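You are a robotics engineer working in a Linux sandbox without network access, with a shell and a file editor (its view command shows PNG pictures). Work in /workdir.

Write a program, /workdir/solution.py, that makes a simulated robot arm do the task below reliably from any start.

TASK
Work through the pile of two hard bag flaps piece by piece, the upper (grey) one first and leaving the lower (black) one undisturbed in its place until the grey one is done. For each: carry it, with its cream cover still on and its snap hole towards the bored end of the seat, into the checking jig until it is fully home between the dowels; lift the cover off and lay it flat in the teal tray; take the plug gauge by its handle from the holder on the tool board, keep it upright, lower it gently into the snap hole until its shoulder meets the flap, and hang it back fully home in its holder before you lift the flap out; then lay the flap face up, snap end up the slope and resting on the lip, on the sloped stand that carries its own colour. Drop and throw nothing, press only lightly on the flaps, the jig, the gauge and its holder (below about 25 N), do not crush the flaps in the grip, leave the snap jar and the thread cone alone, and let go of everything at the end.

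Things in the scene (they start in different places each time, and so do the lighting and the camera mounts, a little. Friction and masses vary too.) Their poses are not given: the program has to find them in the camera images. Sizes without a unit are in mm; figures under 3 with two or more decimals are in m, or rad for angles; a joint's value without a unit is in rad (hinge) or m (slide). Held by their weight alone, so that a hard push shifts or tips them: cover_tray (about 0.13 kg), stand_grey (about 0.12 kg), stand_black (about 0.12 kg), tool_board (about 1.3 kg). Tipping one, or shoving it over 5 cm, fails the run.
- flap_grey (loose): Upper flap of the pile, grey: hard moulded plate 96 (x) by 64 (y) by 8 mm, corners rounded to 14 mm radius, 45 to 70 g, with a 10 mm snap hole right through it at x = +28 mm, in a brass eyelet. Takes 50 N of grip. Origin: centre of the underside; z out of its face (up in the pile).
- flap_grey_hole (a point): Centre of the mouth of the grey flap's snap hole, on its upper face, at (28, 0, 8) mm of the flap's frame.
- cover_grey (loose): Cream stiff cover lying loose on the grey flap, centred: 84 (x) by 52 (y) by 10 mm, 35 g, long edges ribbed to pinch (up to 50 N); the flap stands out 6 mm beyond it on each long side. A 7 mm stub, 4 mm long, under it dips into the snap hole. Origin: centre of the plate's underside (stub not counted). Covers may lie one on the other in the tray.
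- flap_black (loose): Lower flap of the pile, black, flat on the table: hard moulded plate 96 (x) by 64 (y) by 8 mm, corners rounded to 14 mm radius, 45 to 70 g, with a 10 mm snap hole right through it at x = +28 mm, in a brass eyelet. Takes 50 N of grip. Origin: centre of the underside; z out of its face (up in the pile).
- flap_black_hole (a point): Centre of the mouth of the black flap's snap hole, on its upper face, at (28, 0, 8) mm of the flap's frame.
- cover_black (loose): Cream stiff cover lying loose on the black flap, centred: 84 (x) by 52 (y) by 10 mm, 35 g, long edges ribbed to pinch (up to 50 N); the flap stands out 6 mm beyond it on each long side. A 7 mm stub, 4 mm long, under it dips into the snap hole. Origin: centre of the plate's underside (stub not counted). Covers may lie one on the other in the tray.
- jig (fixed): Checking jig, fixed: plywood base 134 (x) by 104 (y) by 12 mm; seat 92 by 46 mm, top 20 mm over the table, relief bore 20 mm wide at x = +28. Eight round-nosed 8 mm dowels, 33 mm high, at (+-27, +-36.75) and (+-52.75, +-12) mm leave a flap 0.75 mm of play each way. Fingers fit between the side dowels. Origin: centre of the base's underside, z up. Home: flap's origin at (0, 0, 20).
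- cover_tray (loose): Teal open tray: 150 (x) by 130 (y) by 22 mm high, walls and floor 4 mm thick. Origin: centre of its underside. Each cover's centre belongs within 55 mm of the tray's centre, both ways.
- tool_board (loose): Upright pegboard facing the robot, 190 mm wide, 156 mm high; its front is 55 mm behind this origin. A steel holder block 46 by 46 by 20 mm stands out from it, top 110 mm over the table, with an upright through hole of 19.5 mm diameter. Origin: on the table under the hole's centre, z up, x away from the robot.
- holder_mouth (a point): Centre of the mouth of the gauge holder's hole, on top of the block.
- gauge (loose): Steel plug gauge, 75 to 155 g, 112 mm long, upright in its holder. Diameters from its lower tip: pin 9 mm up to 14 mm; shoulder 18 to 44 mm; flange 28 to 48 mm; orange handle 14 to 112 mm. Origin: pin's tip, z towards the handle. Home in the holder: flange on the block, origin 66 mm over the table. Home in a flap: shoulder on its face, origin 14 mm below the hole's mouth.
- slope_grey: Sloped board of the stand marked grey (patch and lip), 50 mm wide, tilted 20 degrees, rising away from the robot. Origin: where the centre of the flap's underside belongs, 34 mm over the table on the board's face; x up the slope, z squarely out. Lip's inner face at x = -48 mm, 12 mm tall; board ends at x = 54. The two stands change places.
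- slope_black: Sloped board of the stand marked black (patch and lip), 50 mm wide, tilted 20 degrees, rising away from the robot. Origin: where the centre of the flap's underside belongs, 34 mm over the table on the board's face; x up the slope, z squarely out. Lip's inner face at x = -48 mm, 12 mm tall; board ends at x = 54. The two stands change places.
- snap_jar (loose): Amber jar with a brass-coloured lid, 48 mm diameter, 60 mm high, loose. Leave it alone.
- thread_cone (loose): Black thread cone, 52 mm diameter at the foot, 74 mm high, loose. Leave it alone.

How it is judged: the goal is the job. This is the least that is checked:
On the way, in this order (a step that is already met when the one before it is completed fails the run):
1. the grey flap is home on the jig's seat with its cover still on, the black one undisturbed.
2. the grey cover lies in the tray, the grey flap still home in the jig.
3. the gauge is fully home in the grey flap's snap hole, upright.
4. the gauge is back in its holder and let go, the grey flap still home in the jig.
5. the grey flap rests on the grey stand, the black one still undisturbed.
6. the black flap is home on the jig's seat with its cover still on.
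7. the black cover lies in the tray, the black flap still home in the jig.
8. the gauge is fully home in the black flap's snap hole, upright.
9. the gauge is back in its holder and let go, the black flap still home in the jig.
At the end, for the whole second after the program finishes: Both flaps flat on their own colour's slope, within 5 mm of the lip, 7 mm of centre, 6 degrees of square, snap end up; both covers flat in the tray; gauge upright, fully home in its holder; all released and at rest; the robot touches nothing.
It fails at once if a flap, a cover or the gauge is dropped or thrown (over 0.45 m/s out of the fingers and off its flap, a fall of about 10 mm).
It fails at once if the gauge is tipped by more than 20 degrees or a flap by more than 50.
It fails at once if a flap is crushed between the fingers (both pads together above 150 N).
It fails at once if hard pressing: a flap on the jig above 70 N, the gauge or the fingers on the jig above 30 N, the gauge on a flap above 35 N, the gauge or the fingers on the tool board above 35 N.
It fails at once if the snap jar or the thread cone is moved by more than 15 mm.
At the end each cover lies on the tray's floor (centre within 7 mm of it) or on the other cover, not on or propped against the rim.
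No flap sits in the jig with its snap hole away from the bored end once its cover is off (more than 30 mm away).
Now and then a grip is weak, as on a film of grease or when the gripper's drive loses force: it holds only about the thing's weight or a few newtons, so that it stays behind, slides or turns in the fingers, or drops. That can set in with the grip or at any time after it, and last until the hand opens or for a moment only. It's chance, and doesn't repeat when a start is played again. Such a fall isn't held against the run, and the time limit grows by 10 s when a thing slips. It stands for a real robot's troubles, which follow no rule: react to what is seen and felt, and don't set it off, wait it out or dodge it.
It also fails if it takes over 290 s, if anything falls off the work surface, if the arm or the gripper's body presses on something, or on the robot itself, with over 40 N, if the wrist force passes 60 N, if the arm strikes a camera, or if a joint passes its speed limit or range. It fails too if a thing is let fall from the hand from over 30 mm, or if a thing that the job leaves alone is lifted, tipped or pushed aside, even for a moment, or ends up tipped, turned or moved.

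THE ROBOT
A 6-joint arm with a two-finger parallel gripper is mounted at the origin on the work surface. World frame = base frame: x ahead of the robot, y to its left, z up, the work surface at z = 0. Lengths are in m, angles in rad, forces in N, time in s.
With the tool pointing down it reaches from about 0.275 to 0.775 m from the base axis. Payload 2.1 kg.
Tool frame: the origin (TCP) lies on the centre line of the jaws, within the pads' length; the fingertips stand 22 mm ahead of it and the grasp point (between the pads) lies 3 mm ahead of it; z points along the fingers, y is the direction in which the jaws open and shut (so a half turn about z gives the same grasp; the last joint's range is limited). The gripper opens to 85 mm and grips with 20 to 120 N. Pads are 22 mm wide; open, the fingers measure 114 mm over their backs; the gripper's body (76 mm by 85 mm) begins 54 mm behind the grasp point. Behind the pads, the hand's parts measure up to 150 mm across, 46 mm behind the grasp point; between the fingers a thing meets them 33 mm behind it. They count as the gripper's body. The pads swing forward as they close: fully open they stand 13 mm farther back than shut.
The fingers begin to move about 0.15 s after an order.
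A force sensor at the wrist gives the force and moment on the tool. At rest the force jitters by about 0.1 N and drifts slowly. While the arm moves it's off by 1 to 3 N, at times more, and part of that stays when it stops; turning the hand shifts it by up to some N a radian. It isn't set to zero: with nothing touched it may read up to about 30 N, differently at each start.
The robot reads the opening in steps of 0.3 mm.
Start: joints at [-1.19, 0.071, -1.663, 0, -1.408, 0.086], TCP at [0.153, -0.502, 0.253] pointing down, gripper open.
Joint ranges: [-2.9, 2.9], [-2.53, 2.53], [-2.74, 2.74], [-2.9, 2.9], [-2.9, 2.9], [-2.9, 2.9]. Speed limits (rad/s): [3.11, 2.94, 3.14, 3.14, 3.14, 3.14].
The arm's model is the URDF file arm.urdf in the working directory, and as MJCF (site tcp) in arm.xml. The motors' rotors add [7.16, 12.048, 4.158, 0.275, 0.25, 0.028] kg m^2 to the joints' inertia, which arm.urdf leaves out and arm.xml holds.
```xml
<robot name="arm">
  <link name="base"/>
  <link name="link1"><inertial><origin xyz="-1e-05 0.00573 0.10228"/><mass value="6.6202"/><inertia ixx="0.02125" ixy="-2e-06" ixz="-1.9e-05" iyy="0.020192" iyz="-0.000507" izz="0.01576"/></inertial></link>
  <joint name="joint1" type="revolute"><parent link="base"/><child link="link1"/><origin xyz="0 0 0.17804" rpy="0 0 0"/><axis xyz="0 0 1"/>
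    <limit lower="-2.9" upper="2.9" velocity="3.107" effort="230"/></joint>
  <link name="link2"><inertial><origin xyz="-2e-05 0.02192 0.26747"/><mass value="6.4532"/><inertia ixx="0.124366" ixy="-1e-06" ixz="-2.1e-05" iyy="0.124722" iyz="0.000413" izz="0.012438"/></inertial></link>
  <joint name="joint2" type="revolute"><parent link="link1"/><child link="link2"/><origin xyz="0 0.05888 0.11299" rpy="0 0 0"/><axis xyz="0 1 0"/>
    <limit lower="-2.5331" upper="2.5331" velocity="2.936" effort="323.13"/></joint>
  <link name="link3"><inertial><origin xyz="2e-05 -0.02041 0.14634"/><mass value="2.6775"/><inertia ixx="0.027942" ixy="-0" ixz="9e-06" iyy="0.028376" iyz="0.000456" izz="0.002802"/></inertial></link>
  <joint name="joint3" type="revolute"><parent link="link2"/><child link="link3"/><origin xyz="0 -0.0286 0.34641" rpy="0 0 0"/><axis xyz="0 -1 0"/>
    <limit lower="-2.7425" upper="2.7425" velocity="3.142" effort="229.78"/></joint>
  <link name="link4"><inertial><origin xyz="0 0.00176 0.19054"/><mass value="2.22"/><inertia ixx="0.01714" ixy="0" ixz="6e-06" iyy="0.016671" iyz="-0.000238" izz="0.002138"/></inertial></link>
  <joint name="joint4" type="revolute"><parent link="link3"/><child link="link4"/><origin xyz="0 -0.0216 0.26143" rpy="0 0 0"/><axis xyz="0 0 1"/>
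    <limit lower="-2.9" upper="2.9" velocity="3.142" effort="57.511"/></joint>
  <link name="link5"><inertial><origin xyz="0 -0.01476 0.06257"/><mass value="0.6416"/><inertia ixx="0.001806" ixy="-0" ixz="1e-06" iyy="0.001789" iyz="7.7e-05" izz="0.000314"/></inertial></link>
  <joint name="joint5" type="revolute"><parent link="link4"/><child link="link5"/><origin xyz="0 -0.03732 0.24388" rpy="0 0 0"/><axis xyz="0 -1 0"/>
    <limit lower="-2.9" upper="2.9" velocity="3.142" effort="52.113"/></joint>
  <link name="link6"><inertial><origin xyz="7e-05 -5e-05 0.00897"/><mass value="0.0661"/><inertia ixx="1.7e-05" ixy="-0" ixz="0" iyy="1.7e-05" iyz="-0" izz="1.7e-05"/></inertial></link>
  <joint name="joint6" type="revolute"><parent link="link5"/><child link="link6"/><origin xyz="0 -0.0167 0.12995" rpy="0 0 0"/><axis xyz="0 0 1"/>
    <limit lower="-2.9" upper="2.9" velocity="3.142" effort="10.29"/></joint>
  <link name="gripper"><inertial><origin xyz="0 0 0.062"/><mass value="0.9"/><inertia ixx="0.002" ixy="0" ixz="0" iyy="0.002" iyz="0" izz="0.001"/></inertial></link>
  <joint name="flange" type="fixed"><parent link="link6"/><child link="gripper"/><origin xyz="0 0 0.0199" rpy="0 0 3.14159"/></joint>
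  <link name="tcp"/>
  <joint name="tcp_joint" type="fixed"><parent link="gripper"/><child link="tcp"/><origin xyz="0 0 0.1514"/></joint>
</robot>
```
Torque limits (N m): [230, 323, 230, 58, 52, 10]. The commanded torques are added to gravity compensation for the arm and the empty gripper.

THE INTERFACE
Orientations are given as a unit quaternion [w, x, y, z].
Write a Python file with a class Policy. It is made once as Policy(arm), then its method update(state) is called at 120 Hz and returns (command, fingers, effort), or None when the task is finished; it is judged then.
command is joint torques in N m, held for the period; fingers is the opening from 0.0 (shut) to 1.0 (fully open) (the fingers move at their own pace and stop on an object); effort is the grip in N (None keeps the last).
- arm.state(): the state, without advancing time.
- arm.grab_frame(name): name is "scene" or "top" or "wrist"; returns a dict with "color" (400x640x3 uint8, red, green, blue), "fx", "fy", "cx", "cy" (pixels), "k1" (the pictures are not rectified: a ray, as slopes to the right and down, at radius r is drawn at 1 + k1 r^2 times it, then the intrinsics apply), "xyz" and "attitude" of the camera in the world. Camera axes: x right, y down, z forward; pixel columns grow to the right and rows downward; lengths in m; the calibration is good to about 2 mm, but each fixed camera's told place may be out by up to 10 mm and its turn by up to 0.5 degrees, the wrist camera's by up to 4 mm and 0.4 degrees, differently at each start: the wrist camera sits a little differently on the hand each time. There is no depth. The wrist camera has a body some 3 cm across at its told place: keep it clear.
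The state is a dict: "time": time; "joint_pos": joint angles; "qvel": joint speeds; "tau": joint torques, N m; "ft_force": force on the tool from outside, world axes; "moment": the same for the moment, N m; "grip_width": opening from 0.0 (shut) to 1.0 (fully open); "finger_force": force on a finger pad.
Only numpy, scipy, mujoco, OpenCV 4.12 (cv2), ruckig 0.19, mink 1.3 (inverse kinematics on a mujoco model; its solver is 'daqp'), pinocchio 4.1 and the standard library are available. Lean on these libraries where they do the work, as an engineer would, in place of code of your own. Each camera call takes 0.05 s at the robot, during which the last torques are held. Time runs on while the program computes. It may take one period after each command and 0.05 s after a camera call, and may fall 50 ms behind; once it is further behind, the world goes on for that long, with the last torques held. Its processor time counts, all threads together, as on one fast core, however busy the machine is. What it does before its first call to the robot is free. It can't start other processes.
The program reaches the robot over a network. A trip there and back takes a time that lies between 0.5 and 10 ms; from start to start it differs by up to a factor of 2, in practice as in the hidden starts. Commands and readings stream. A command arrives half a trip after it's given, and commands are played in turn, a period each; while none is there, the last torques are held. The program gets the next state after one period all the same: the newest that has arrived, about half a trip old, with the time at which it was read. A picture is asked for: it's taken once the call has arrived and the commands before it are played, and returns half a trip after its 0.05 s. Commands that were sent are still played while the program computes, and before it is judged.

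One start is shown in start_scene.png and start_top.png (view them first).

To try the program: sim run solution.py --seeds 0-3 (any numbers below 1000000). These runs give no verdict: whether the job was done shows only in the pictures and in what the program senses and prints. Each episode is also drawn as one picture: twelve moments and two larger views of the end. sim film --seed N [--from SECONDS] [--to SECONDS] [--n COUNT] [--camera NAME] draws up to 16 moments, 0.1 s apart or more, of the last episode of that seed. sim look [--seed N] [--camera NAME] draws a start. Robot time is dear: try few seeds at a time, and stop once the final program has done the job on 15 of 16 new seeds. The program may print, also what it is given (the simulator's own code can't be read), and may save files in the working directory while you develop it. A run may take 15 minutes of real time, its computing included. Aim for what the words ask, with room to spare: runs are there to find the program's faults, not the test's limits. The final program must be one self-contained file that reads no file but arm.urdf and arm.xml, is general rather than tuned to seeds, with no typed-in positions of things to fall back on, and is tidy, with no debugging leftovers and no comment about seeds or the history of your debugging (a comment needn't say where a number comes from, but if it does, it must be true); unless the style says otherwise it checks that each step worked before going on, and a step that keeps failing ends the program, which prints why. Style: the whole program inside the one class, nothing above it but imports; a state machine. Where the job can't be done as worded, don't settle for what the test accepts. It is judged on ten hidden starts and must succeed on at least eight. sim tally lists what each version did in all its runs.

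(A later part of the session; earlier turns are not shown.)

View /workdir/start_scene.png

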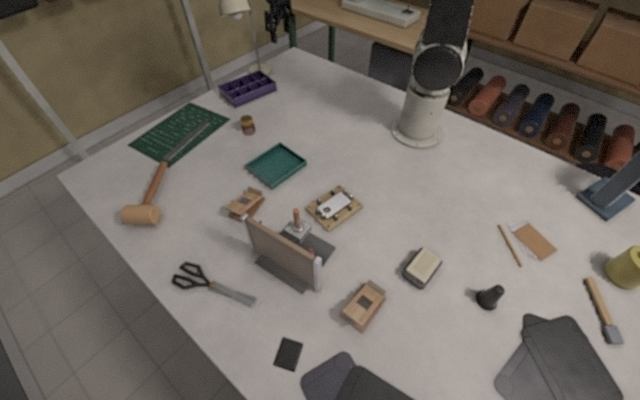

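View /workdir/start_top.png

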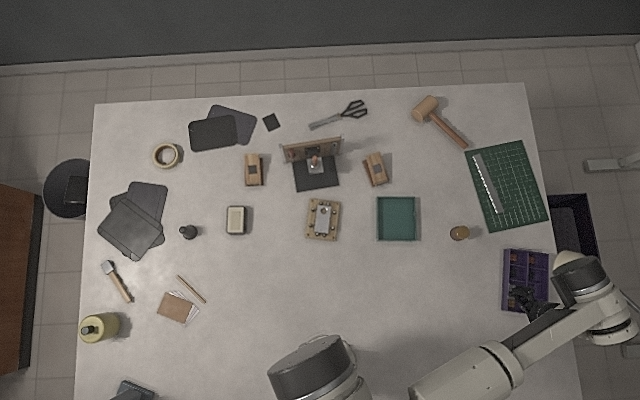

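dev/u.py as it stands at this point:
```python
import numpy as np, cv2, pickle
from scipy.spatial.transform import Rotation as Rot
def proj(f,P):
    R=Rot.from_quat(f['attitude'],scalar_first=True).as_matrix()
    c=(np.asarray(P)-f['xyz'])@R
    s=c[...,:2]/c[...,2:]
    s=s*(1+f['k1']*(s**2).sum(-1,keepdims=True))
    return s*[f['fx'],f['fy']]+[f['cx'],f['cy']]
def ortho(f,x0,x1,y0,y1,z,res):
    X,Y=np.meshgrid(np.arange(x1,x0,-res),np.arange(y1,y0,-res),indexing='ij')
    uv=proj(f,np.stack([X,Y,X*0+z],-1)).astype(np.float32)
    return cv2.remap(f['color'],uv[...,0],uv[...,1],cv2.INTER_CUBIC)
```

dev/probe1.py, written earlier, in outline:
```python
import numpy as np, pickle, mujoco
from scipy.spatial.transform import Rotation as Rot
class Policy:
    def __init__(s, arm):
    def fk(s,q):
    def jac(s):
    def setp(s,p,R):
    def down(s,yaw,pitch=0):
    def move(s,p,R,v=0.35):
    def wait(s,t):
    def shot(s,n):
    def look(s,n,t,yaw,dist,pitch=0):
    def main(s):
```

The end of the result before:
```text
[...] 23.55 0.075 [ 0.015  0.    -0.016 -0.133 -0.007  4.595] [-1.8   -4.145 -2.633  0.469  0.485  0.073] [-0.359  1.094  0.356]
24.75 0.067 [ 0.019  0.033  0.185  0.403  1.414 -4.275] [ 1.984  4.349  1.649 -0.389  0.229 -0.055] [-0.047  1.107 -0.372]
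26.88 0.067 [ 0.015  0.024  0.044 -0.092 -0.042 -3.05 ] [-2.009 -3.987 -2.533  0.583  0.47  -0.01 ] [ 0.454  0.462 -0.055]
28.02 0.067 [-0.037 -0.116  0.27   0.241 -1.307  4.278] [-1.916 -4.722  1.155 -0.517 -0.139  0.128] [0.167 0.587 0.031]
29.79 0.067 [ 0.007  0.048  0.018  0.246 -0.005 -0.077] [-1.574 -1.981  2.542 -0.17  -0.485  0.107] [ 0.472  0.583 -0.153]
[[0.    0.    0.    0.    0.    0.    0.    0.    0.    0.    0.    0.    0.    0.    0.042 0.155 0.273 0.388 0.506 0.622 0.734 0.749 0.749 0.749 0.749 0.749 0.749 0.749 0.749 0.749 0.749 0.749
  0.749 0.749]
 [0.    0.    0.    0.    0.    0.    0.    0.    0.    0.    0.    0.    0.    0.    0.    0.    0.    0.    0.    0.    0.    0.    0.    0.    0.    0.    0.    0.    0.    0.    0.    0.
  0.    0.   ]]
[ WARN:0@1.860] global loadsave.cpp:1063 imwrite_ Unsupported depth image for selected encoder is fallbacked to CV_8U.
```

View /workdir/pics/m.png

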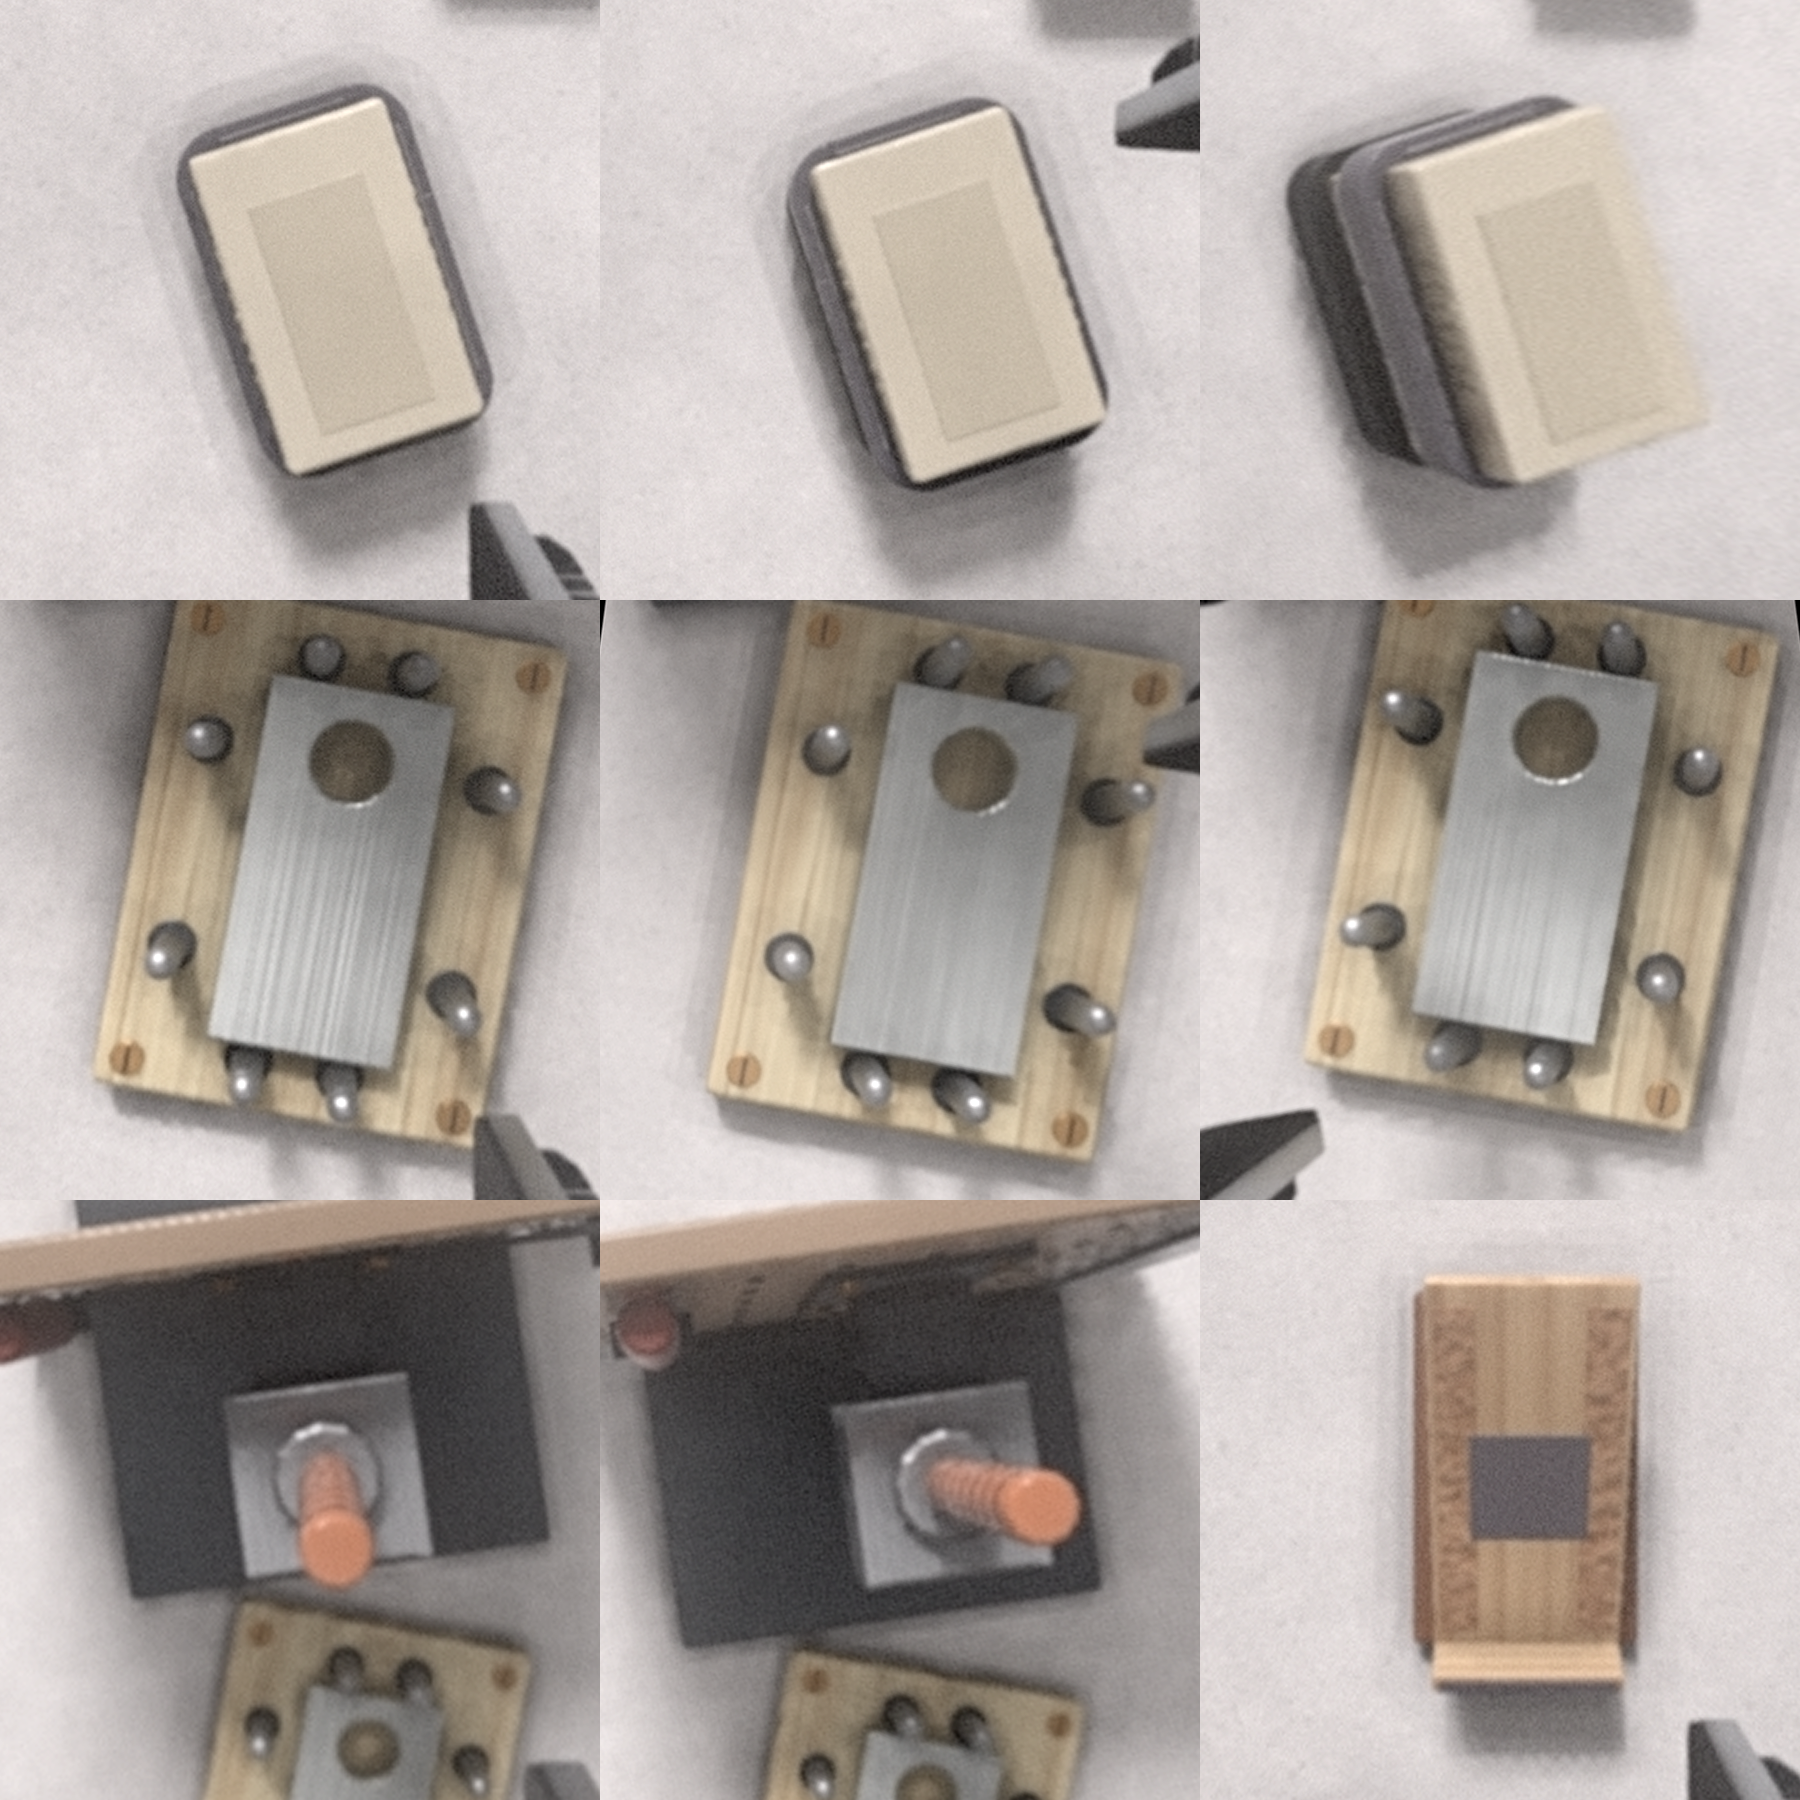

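```bash
cd /workdir; cat > dev/probe2.py <<'E'
import numpy as np, pickle
class Policy:
    def __init__(s, arm):
        out={n:arm.grab_frame(n) for n in ('top','scene')}
        k='%.4f'%out['top']['fx']; print(k)
        pickle.dump(out,open(f'dev/top_{k}.pkl','wb'))
    def update(s,st): return None
E
time sim run dev/probe2.py --seeds 0-11 | grep -E "seed .*ran|^    "; cd dev; python3 -c "
from u import *
import mujoco
np.set_printoptions(precision=3,suppress=True,linewidth=200)
fr,log=pickle.load(open('p1.pkl','rb'))
m=mujoco.MjModel.from_xml_path('../arm.xml'); d=mujoco.MjData(m)
for f in fr:
    d.qpos[:]=f['q']; mujoco.mj_forward(m,d); p=d.site_xpos[0]; R=d.site_xmat[0].reshape(3,3)
    Rc=Rot.from_quat(f['attitude'],scalar_first=True).as_matrix()
    print(R.T@(f['xyz']-p)*1e3, Rot.from_matrix(R.T@Rc).as_rotvec()*1e3)
L=np.array(log); t=L[:,0];q=L[:,1:7];v=L[:,7:13];ad=L[:,25:31];tau=L[:,31:37];tm=L[:,45:51]
a=np.gradient(v,t,axis=0)
rb=[];G=[]
for i in range(len(t)):
    d.qpos[:]=q[i];d.qvel[:]=0;d.qacc[:]=0; mujoco.mj_inverse(m,d); g=d.qfrc_inverse.copy(); G.append(g)
    d.qvel[:]=v[i];d.qacc[:]=a[i]; mujoco.mj_inverse(m,d); rb.append(d.qfrc_inverse-g)
rb=np.array(rb);G=np.array(G)
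for lag in (0,1,2,3,4):
  print('lag',lag,np.std(np.roll(tau,lag,0)-(tm-G),axis=0))
  for j in range(6):
    k=np.abs(v[:,j])>.02
    A=np.c_[rb[:,j],np.sign(v[:,j]),v[:,j],np.sign(v[:,j])*np.abs(tm[:,j]),np.ones(len(t))][k]; b=np.roll(tau[:,j],lag)[k]
    x=np.linalg.lstsq(A,b)[0]; print(j,x,np.std(A@x-b).round(3))
"
```

```text
seed 0: ran (1.42 s)
    361.1483
seed 1: ran (1.42 s)
    361.1483
seed 2: ran (1.42 s)
    361.1483
seed 3: ran (1.42 s)
    361.1483
seed 4: ran (1.42 s)
    361.1483
seed 5: ran (1.42 s)
    361.1483
seed 6: ran (1.42 s)
    361.1483
seed 7: ran (1.42 s)
    361.1483
seed 8: ran (1.42 s)
    361.1483
seed 9: ran (1.42 s)
    361.1483
seed 10: ran (1.42 s)
    361.1483
seed 11: ran (1.42 s)
    361.1483
[  69.947   10.1   -120.188] [-221.697 -220.667 1559.035]
[  69.96    10.079 -120.204] [-221.68  -220.651 1559.   ]
[  69.953   10.099 -120.203] [-221.692 -220.637 1559.02 ]
[  69.962   10.083 -120.206] [-221.665 -220.638 1559.009]
[  69.958   10.094 -120.211] [-221.671 -220.627 1559.025]
[  69.958   10.095 -120.201] [-221.687 -220.609 1559.018]
[  69.953   10.093 -120.189] [-221.691 -220.643 1559.016]
[  69.963   10.104 -120.205] [-221.668 -220.63  1559.054]
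[  69.959   10.094 -120.21 ] [-221.692 -220.633 1559.03 ]
[  69.954   10.092 -120.2  ] [-221.683 -220.64  1559.026]
[  69.943   10.081 -120.215] [-221.664 -220.67  1558.997]
[  69.95    10.083 -120.195] [-221.696 -220.656 1559.015]
[  69.95    10.087 -120.191] [-221.674 -220.665 1559.022]
[  69.965   10.073 -120.197] [-221.699 -220.641 1558.983]
[  69.959   10.089 -120.204] [-221.665 -220.653 1559.026]
[  69.956   10.094 -120.202] [-221.694 -220.63  1559.015]
[  69.96    10.095 -120.193] [-221.698 -220.639 1559.026]
[  69.957   10.1   -120.199] [-221.698 -220.636 1559.03 ]
lag 0 [0.944 2.399 1.147 0.066 0.088 0.086]
0 [ 0.978  2.138 -0.185  0.023  0.064] 0.725
1 [ 0.995  3.952 -3.017  0.019  0.223] 1.901
2 [0.989 2.72  0.141 0.014 0.014] 0.779
3 [ 1.018  0.788  0.085 -0.063 -0.042] 0.085
4 [ 0.983  0.492  0.131  0.029 -0.001] 0.055
5 [ 1.303  0.151  0.159 -0.313 -0.   ] 0.004
lag 1 [0.6   1.396 0.722 0.046 0.071 0.086]
0 [0.988 2.049 1.    0.01  0.02 ] 0.341
1 [0.999 3.821 0.895 0.008 0.077] 0.758
2 [0.993 2.645 1.54  0.005 0.002] 0.319
3 [ 1.001  0.696  0.234 -0.022 -0.016] 0.035
4 [ 0.986  0.484  0.221  0.014 -0.   ] 0.022
5 [ 1.098  0.123  0.155 -0.082 -0.   ] 0.002
lag 2 [0.385 0.734 0.496 0.039 0.067 0.087]
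0 [ 0.992  1.962  2.223 -0.006 -0.025] 0.42
1 [ 0.994  3.68   4.79  -0.002 -0.077] 0.867
2 [ 0.989  2.549  2.938 -0.004 -0.013] 0.334
3 [0.962 0.58  0.404 0.03  0.022] 0.035
4 [0.978 0.473 0.312 0.001 0.001] 0.024
5 [ 0.823  0.085  0.148  0.241 -0.   ] 0.002
lag 3 [0.612 1.39  0.749 0.053 0.08  0.088]
0 [ 0.991  1.885  3.503 -0.027 -0.07 ] 0.796
1 [ 0.981  3.541  8.665 -0.012 -0.234] 2.041
2 [ 0.977  2.43   4.336 -0.011 -0.029] 0.803
3 [0.905 0.448 0.593 0.086 0.067] 0.103
4 [ 0.961  0.46   0.404 -0.012  0.002] 0.064
5 [ 0.535  0.046  0.142  0.575 -0.   ] 0.005
lag 4 [0.959 2.392 1.182 0.074 0.102 0.089]
0 [ 0.985  1.817  4.825 -0.052 -0.116] 1.251
1 [ 0.961  3.397 12.536 -0.023 -0.386] 3.292
2 [ 0.958  2.289  5.725 -0.018 -0.046] 1.325
3 [0.835 0.312 0.796 0.136 0.111] 0.174
4 [ 0.934  0.447  0.495 -0.025  0.004] 0.106
5 [ 0.234  0.005  0.135  0.921 -0.   ] 0.009

real	0m29.700s
user	0m0.052s
sys	0m0.037s
```

```bash
cd /workdir; sed -i "s/k='%.4f'%out\['top'\]\['fx'\]/k='%.5f'%out['top']['xyz'][0]/" dev/probe2.py; rm dev/top_*; sim run dev/probe2.py --seeds 0-11 | grep -E "^    " | tr -d '\n'; echo
cat > dev/ctl.py <<'E'
import numpy as np, mujoco, sys
sys.path.insert(0,'dev')
from probe1 import Policy as P
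np.set_printoptions(precision=3,suppress=True,linewidth=200)
FC=np.array([2.0,3.75,2.6,.62,.48,.11]); FV=np.array([1.5,2.5,2.,.3,.26,.15])
class Q(P):
    W=np.array([20,20,20,22,22,26.]); Z=1.5; KI=6; E0=np.array([.15,.15,.2,.4,.4,1.])*1e-3; FF=0.8
    def main(s):
        yield from s.move([.45,0,.1],s.down(0)); 
        for p,y in (([.45,.25,.1],.3),([.45,.25,.04],.3),([.451,.2505,.04],.31),([.6,0,.16],-.2),([.6,0.0005,.16],-.2),([.47,0,.1],1.4)):
            yield from s.move(p,s.down(y)); 
            r=[]
            for k in range(4):
                yield from s.wait(.15); pp,RR=s.fk(s.st['joint_pos']); r.append(np.linalg.norm(pp-s.p)*1e3)
            s.out.append(r+[np.abs(s.q-s.st['joint_pos']).max()*1e3,np.abs(s.st['qvel']).max()*1e3])
    def update(s,st):
        s.st=st
        try: next(s.gen)
        except StopIteration: return None
        q,v=st['joint_pos'],st['qvel']
        s.d.qpos[:]=q; s.d.qvel[:]=s.v; s.m.opt.gravity[:]=0
        lag=1.5*s.DT
        e=s.q-s.v*lag-q; ed=s.v-s.a*lag-v; w=s.W
        s.I+=s.KI*(e-np.clip(e,-s.E0/4,s.E0/4))*s.DT; s.I*=1-s.DT*1
        s.d.qacc[:]=s.a+w*w*(e+s.I)+s.Z*w*ed
        mujoco.mj_inverse(s.m,s.d)
        tau=s.d.qfrc_inverse+s.FF*FC*np.clip(s.v/.004+e/s.E0,-1,1)+FV*s.v
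        return tau,1,1
def run(delay,fs,**kw):
    m=mujoco.MjModel.from_xml_path('arm.xml'); m.opt.gravity[:]=0; m.opt.timestep=1/960; m.opt.noslip_iterations=5
    m.dof_frictionloss[:]=FC*fs; m.dof_damping[:]=FV*fs; m.dof_solimp[:,:2]=.999; m.dof_solref[:,0]=.003
    d=mujoco.MjData(m); d.qpos[:]=[-1.19, 0.071, -1.663, 0, -1.408, 0.086]
    rng=np.random.default_rng(0)
    class A:
        def state(s): return dict(joint_pos=d.qpos+rng.normal(0,1e-5,6),qvel=d.qvel+rng.normal(0,5e-4,6))
    p=Q(A()); p.out=[]; p.__dict__.update(kw); buf=[np.zeros(6)]*delay
    while True:
        r=p.update(A().state())
        if r is None: break
        for k in range(8):
            buf.append(r[0]); d.qfrc_applied[:]=buf.pop(0); mujoco.mj_step(m,d)
    return np.array(p.out).max(0)
for kw in ({},dict(FF=.7),dict(FF=.7,W=np.ones(6)*18),dict(FF=.7,W=np.ones(6)*22,KI=8),dict(FF=.7,W=np.ones(6)*22,KI=8,E0=Q.E0*2)):
    print(kw)
    for delay in (2,10,18):
        for fs in (.7,1,1.4): print(delay,fs,run(delay,fs,**kw))
E
python3 dev/ctl.py
```

```text
    0.26832    0.24586    0.26080    0.27336    0.24774    0.25789    0.28329    0.24165    0.27980    0.26084    0.28505    0.25272
{}
2 0.7 [0.087 0.09  0.078 0.079 0.631 1.193]
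2 1 [0.128 0.094 0.089 0.084 0.735 1.193]
2 1.4 [0.187 0.15  0.155 0.154 0.884 1.193]
10 0.7 [0.195 0.12  0.103 0.092 0.626 1.193]
10 1 [0.323 0.151 0.165 0.166 0.732 1.193]
10 1.4 [0.241 0.236 0.249 0.207 0.871 1.522]
18 0.7 [0.207 0.086 0.107 0.102 0.569 1.193]
18 1 [0.283 0.097 0.116 0.117 0.732 1.193]
18 1.4 [0.393 0.161 0.143 0.142 0.867 1.193]
{'FF': 0.7}
2 0.7 [0.111 0.115 0.104 0.106 0.641 1.193]
2 1 [0.157 0.139 0.091 0.073 0.752 1.193]
2 1.4 [0.232 0.141 0.145 0.144 0.909 1.193]
10 0.7 [0.229 0.07  0.067 0.063 0.636 1.193]
10 1 [0.321 0.167 0.163 0.164 0.761 1.193]
10 1.4 [0.218 0.213 0.247 0.248 0.896 1.193]
18 0.7 [0.203 0.075 0.101 0.102 0.602 1.193]
18 1 [0.294 0.109 0.116 0.117 0.734 1.193]
18 1.4 [0.404 0.175 0.152 0.149 0.859 1.193]
{'FF': 0.7, 'W': array([18., 18., 18., 18., 18., 18.])}
2 0.7 [0.11  0.113 0.102 0.104 0.787 1.193]
2 1 [0.21  0.206 0.174 0.087 0.934 1.427]
2 1.4 [0.308 0.321 0.285 0.174 1.474 2.228]
10 0.7 [0.264 0.133 0.12  0.114 0.705 1.193]
10 1 [0.437 0.313 0.228 0.167 0.928 1.193]
10 1.4 [0.264 0.258 0.293 0.295 1.517 1.193]
18 0.7 [0.335 0.148 0.115 0.111 0.569 1.193]
18 1 [0.554 0.237 0.254 0.253 0.92  1.193]
18 1.4 [0.582 0.237 0.183 0.186 1.529 1.193]
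{'FF': 0.7, 'W': array([22., 22., 22., 22., 22., 22.]), 'KI': 8}
2 0.7 [0.09  0.093 0.083 0.086 0.651 1.193]
2 1 [0.196 0.071 0.079 0.062 0.75  1.193]
2 1.4 [0.23  0.227 0.239 0.153 0.954 4.024]
10 0.7 [0.277 0.087 0.121 0.123 0.653 1.193]
10 1 [0.332 0.121 0.155 0.157 0.759 1.193]
10 1.4 [0.274 0.249 0.194 0.196 0.934 1.193]
18 0.7 [0.177 0.087 0.078 0.083 0.438 1.193]
18 1 [0.164 0.125 0.097 0.085 0.715 1.193]
18 1.4 [0.274 0.099 0.105 0.105 0.907 1.193]
{'FF': 0.7, 'W': array([22., 22., 22., 22., 22., 22.]), 'KI': 8, 'E0': array([0.   , 0.   , 0.   , 0.001, 0.001, 0.002])}
2 0.7 [0.097 0.096 0.085 0.087 0.972 1.193]
2 1 [0.201 0.131 0.124 0.113 1.133 1.193]
2 1.4 [0.238 0.234 0.241 0.225 1.412 2.204]
10 0.7 [0.286 0.13  0.153 0.142 0.95  1.193]
10 1 [0.314 0.165 0.187 0.176 1.143 1.193]
10 1.4 [0.227 0.222 0.256 0.258 1.454 1.193]
18 0.7 [0.132 0.129 0.118 0.111 0.977 1.193]
18 1 [0.228 0.166 0.165 0.152 1.224 1.193]
18 1.4 [0.374 0.172 0.184 0.176 1.511 1.193]
```

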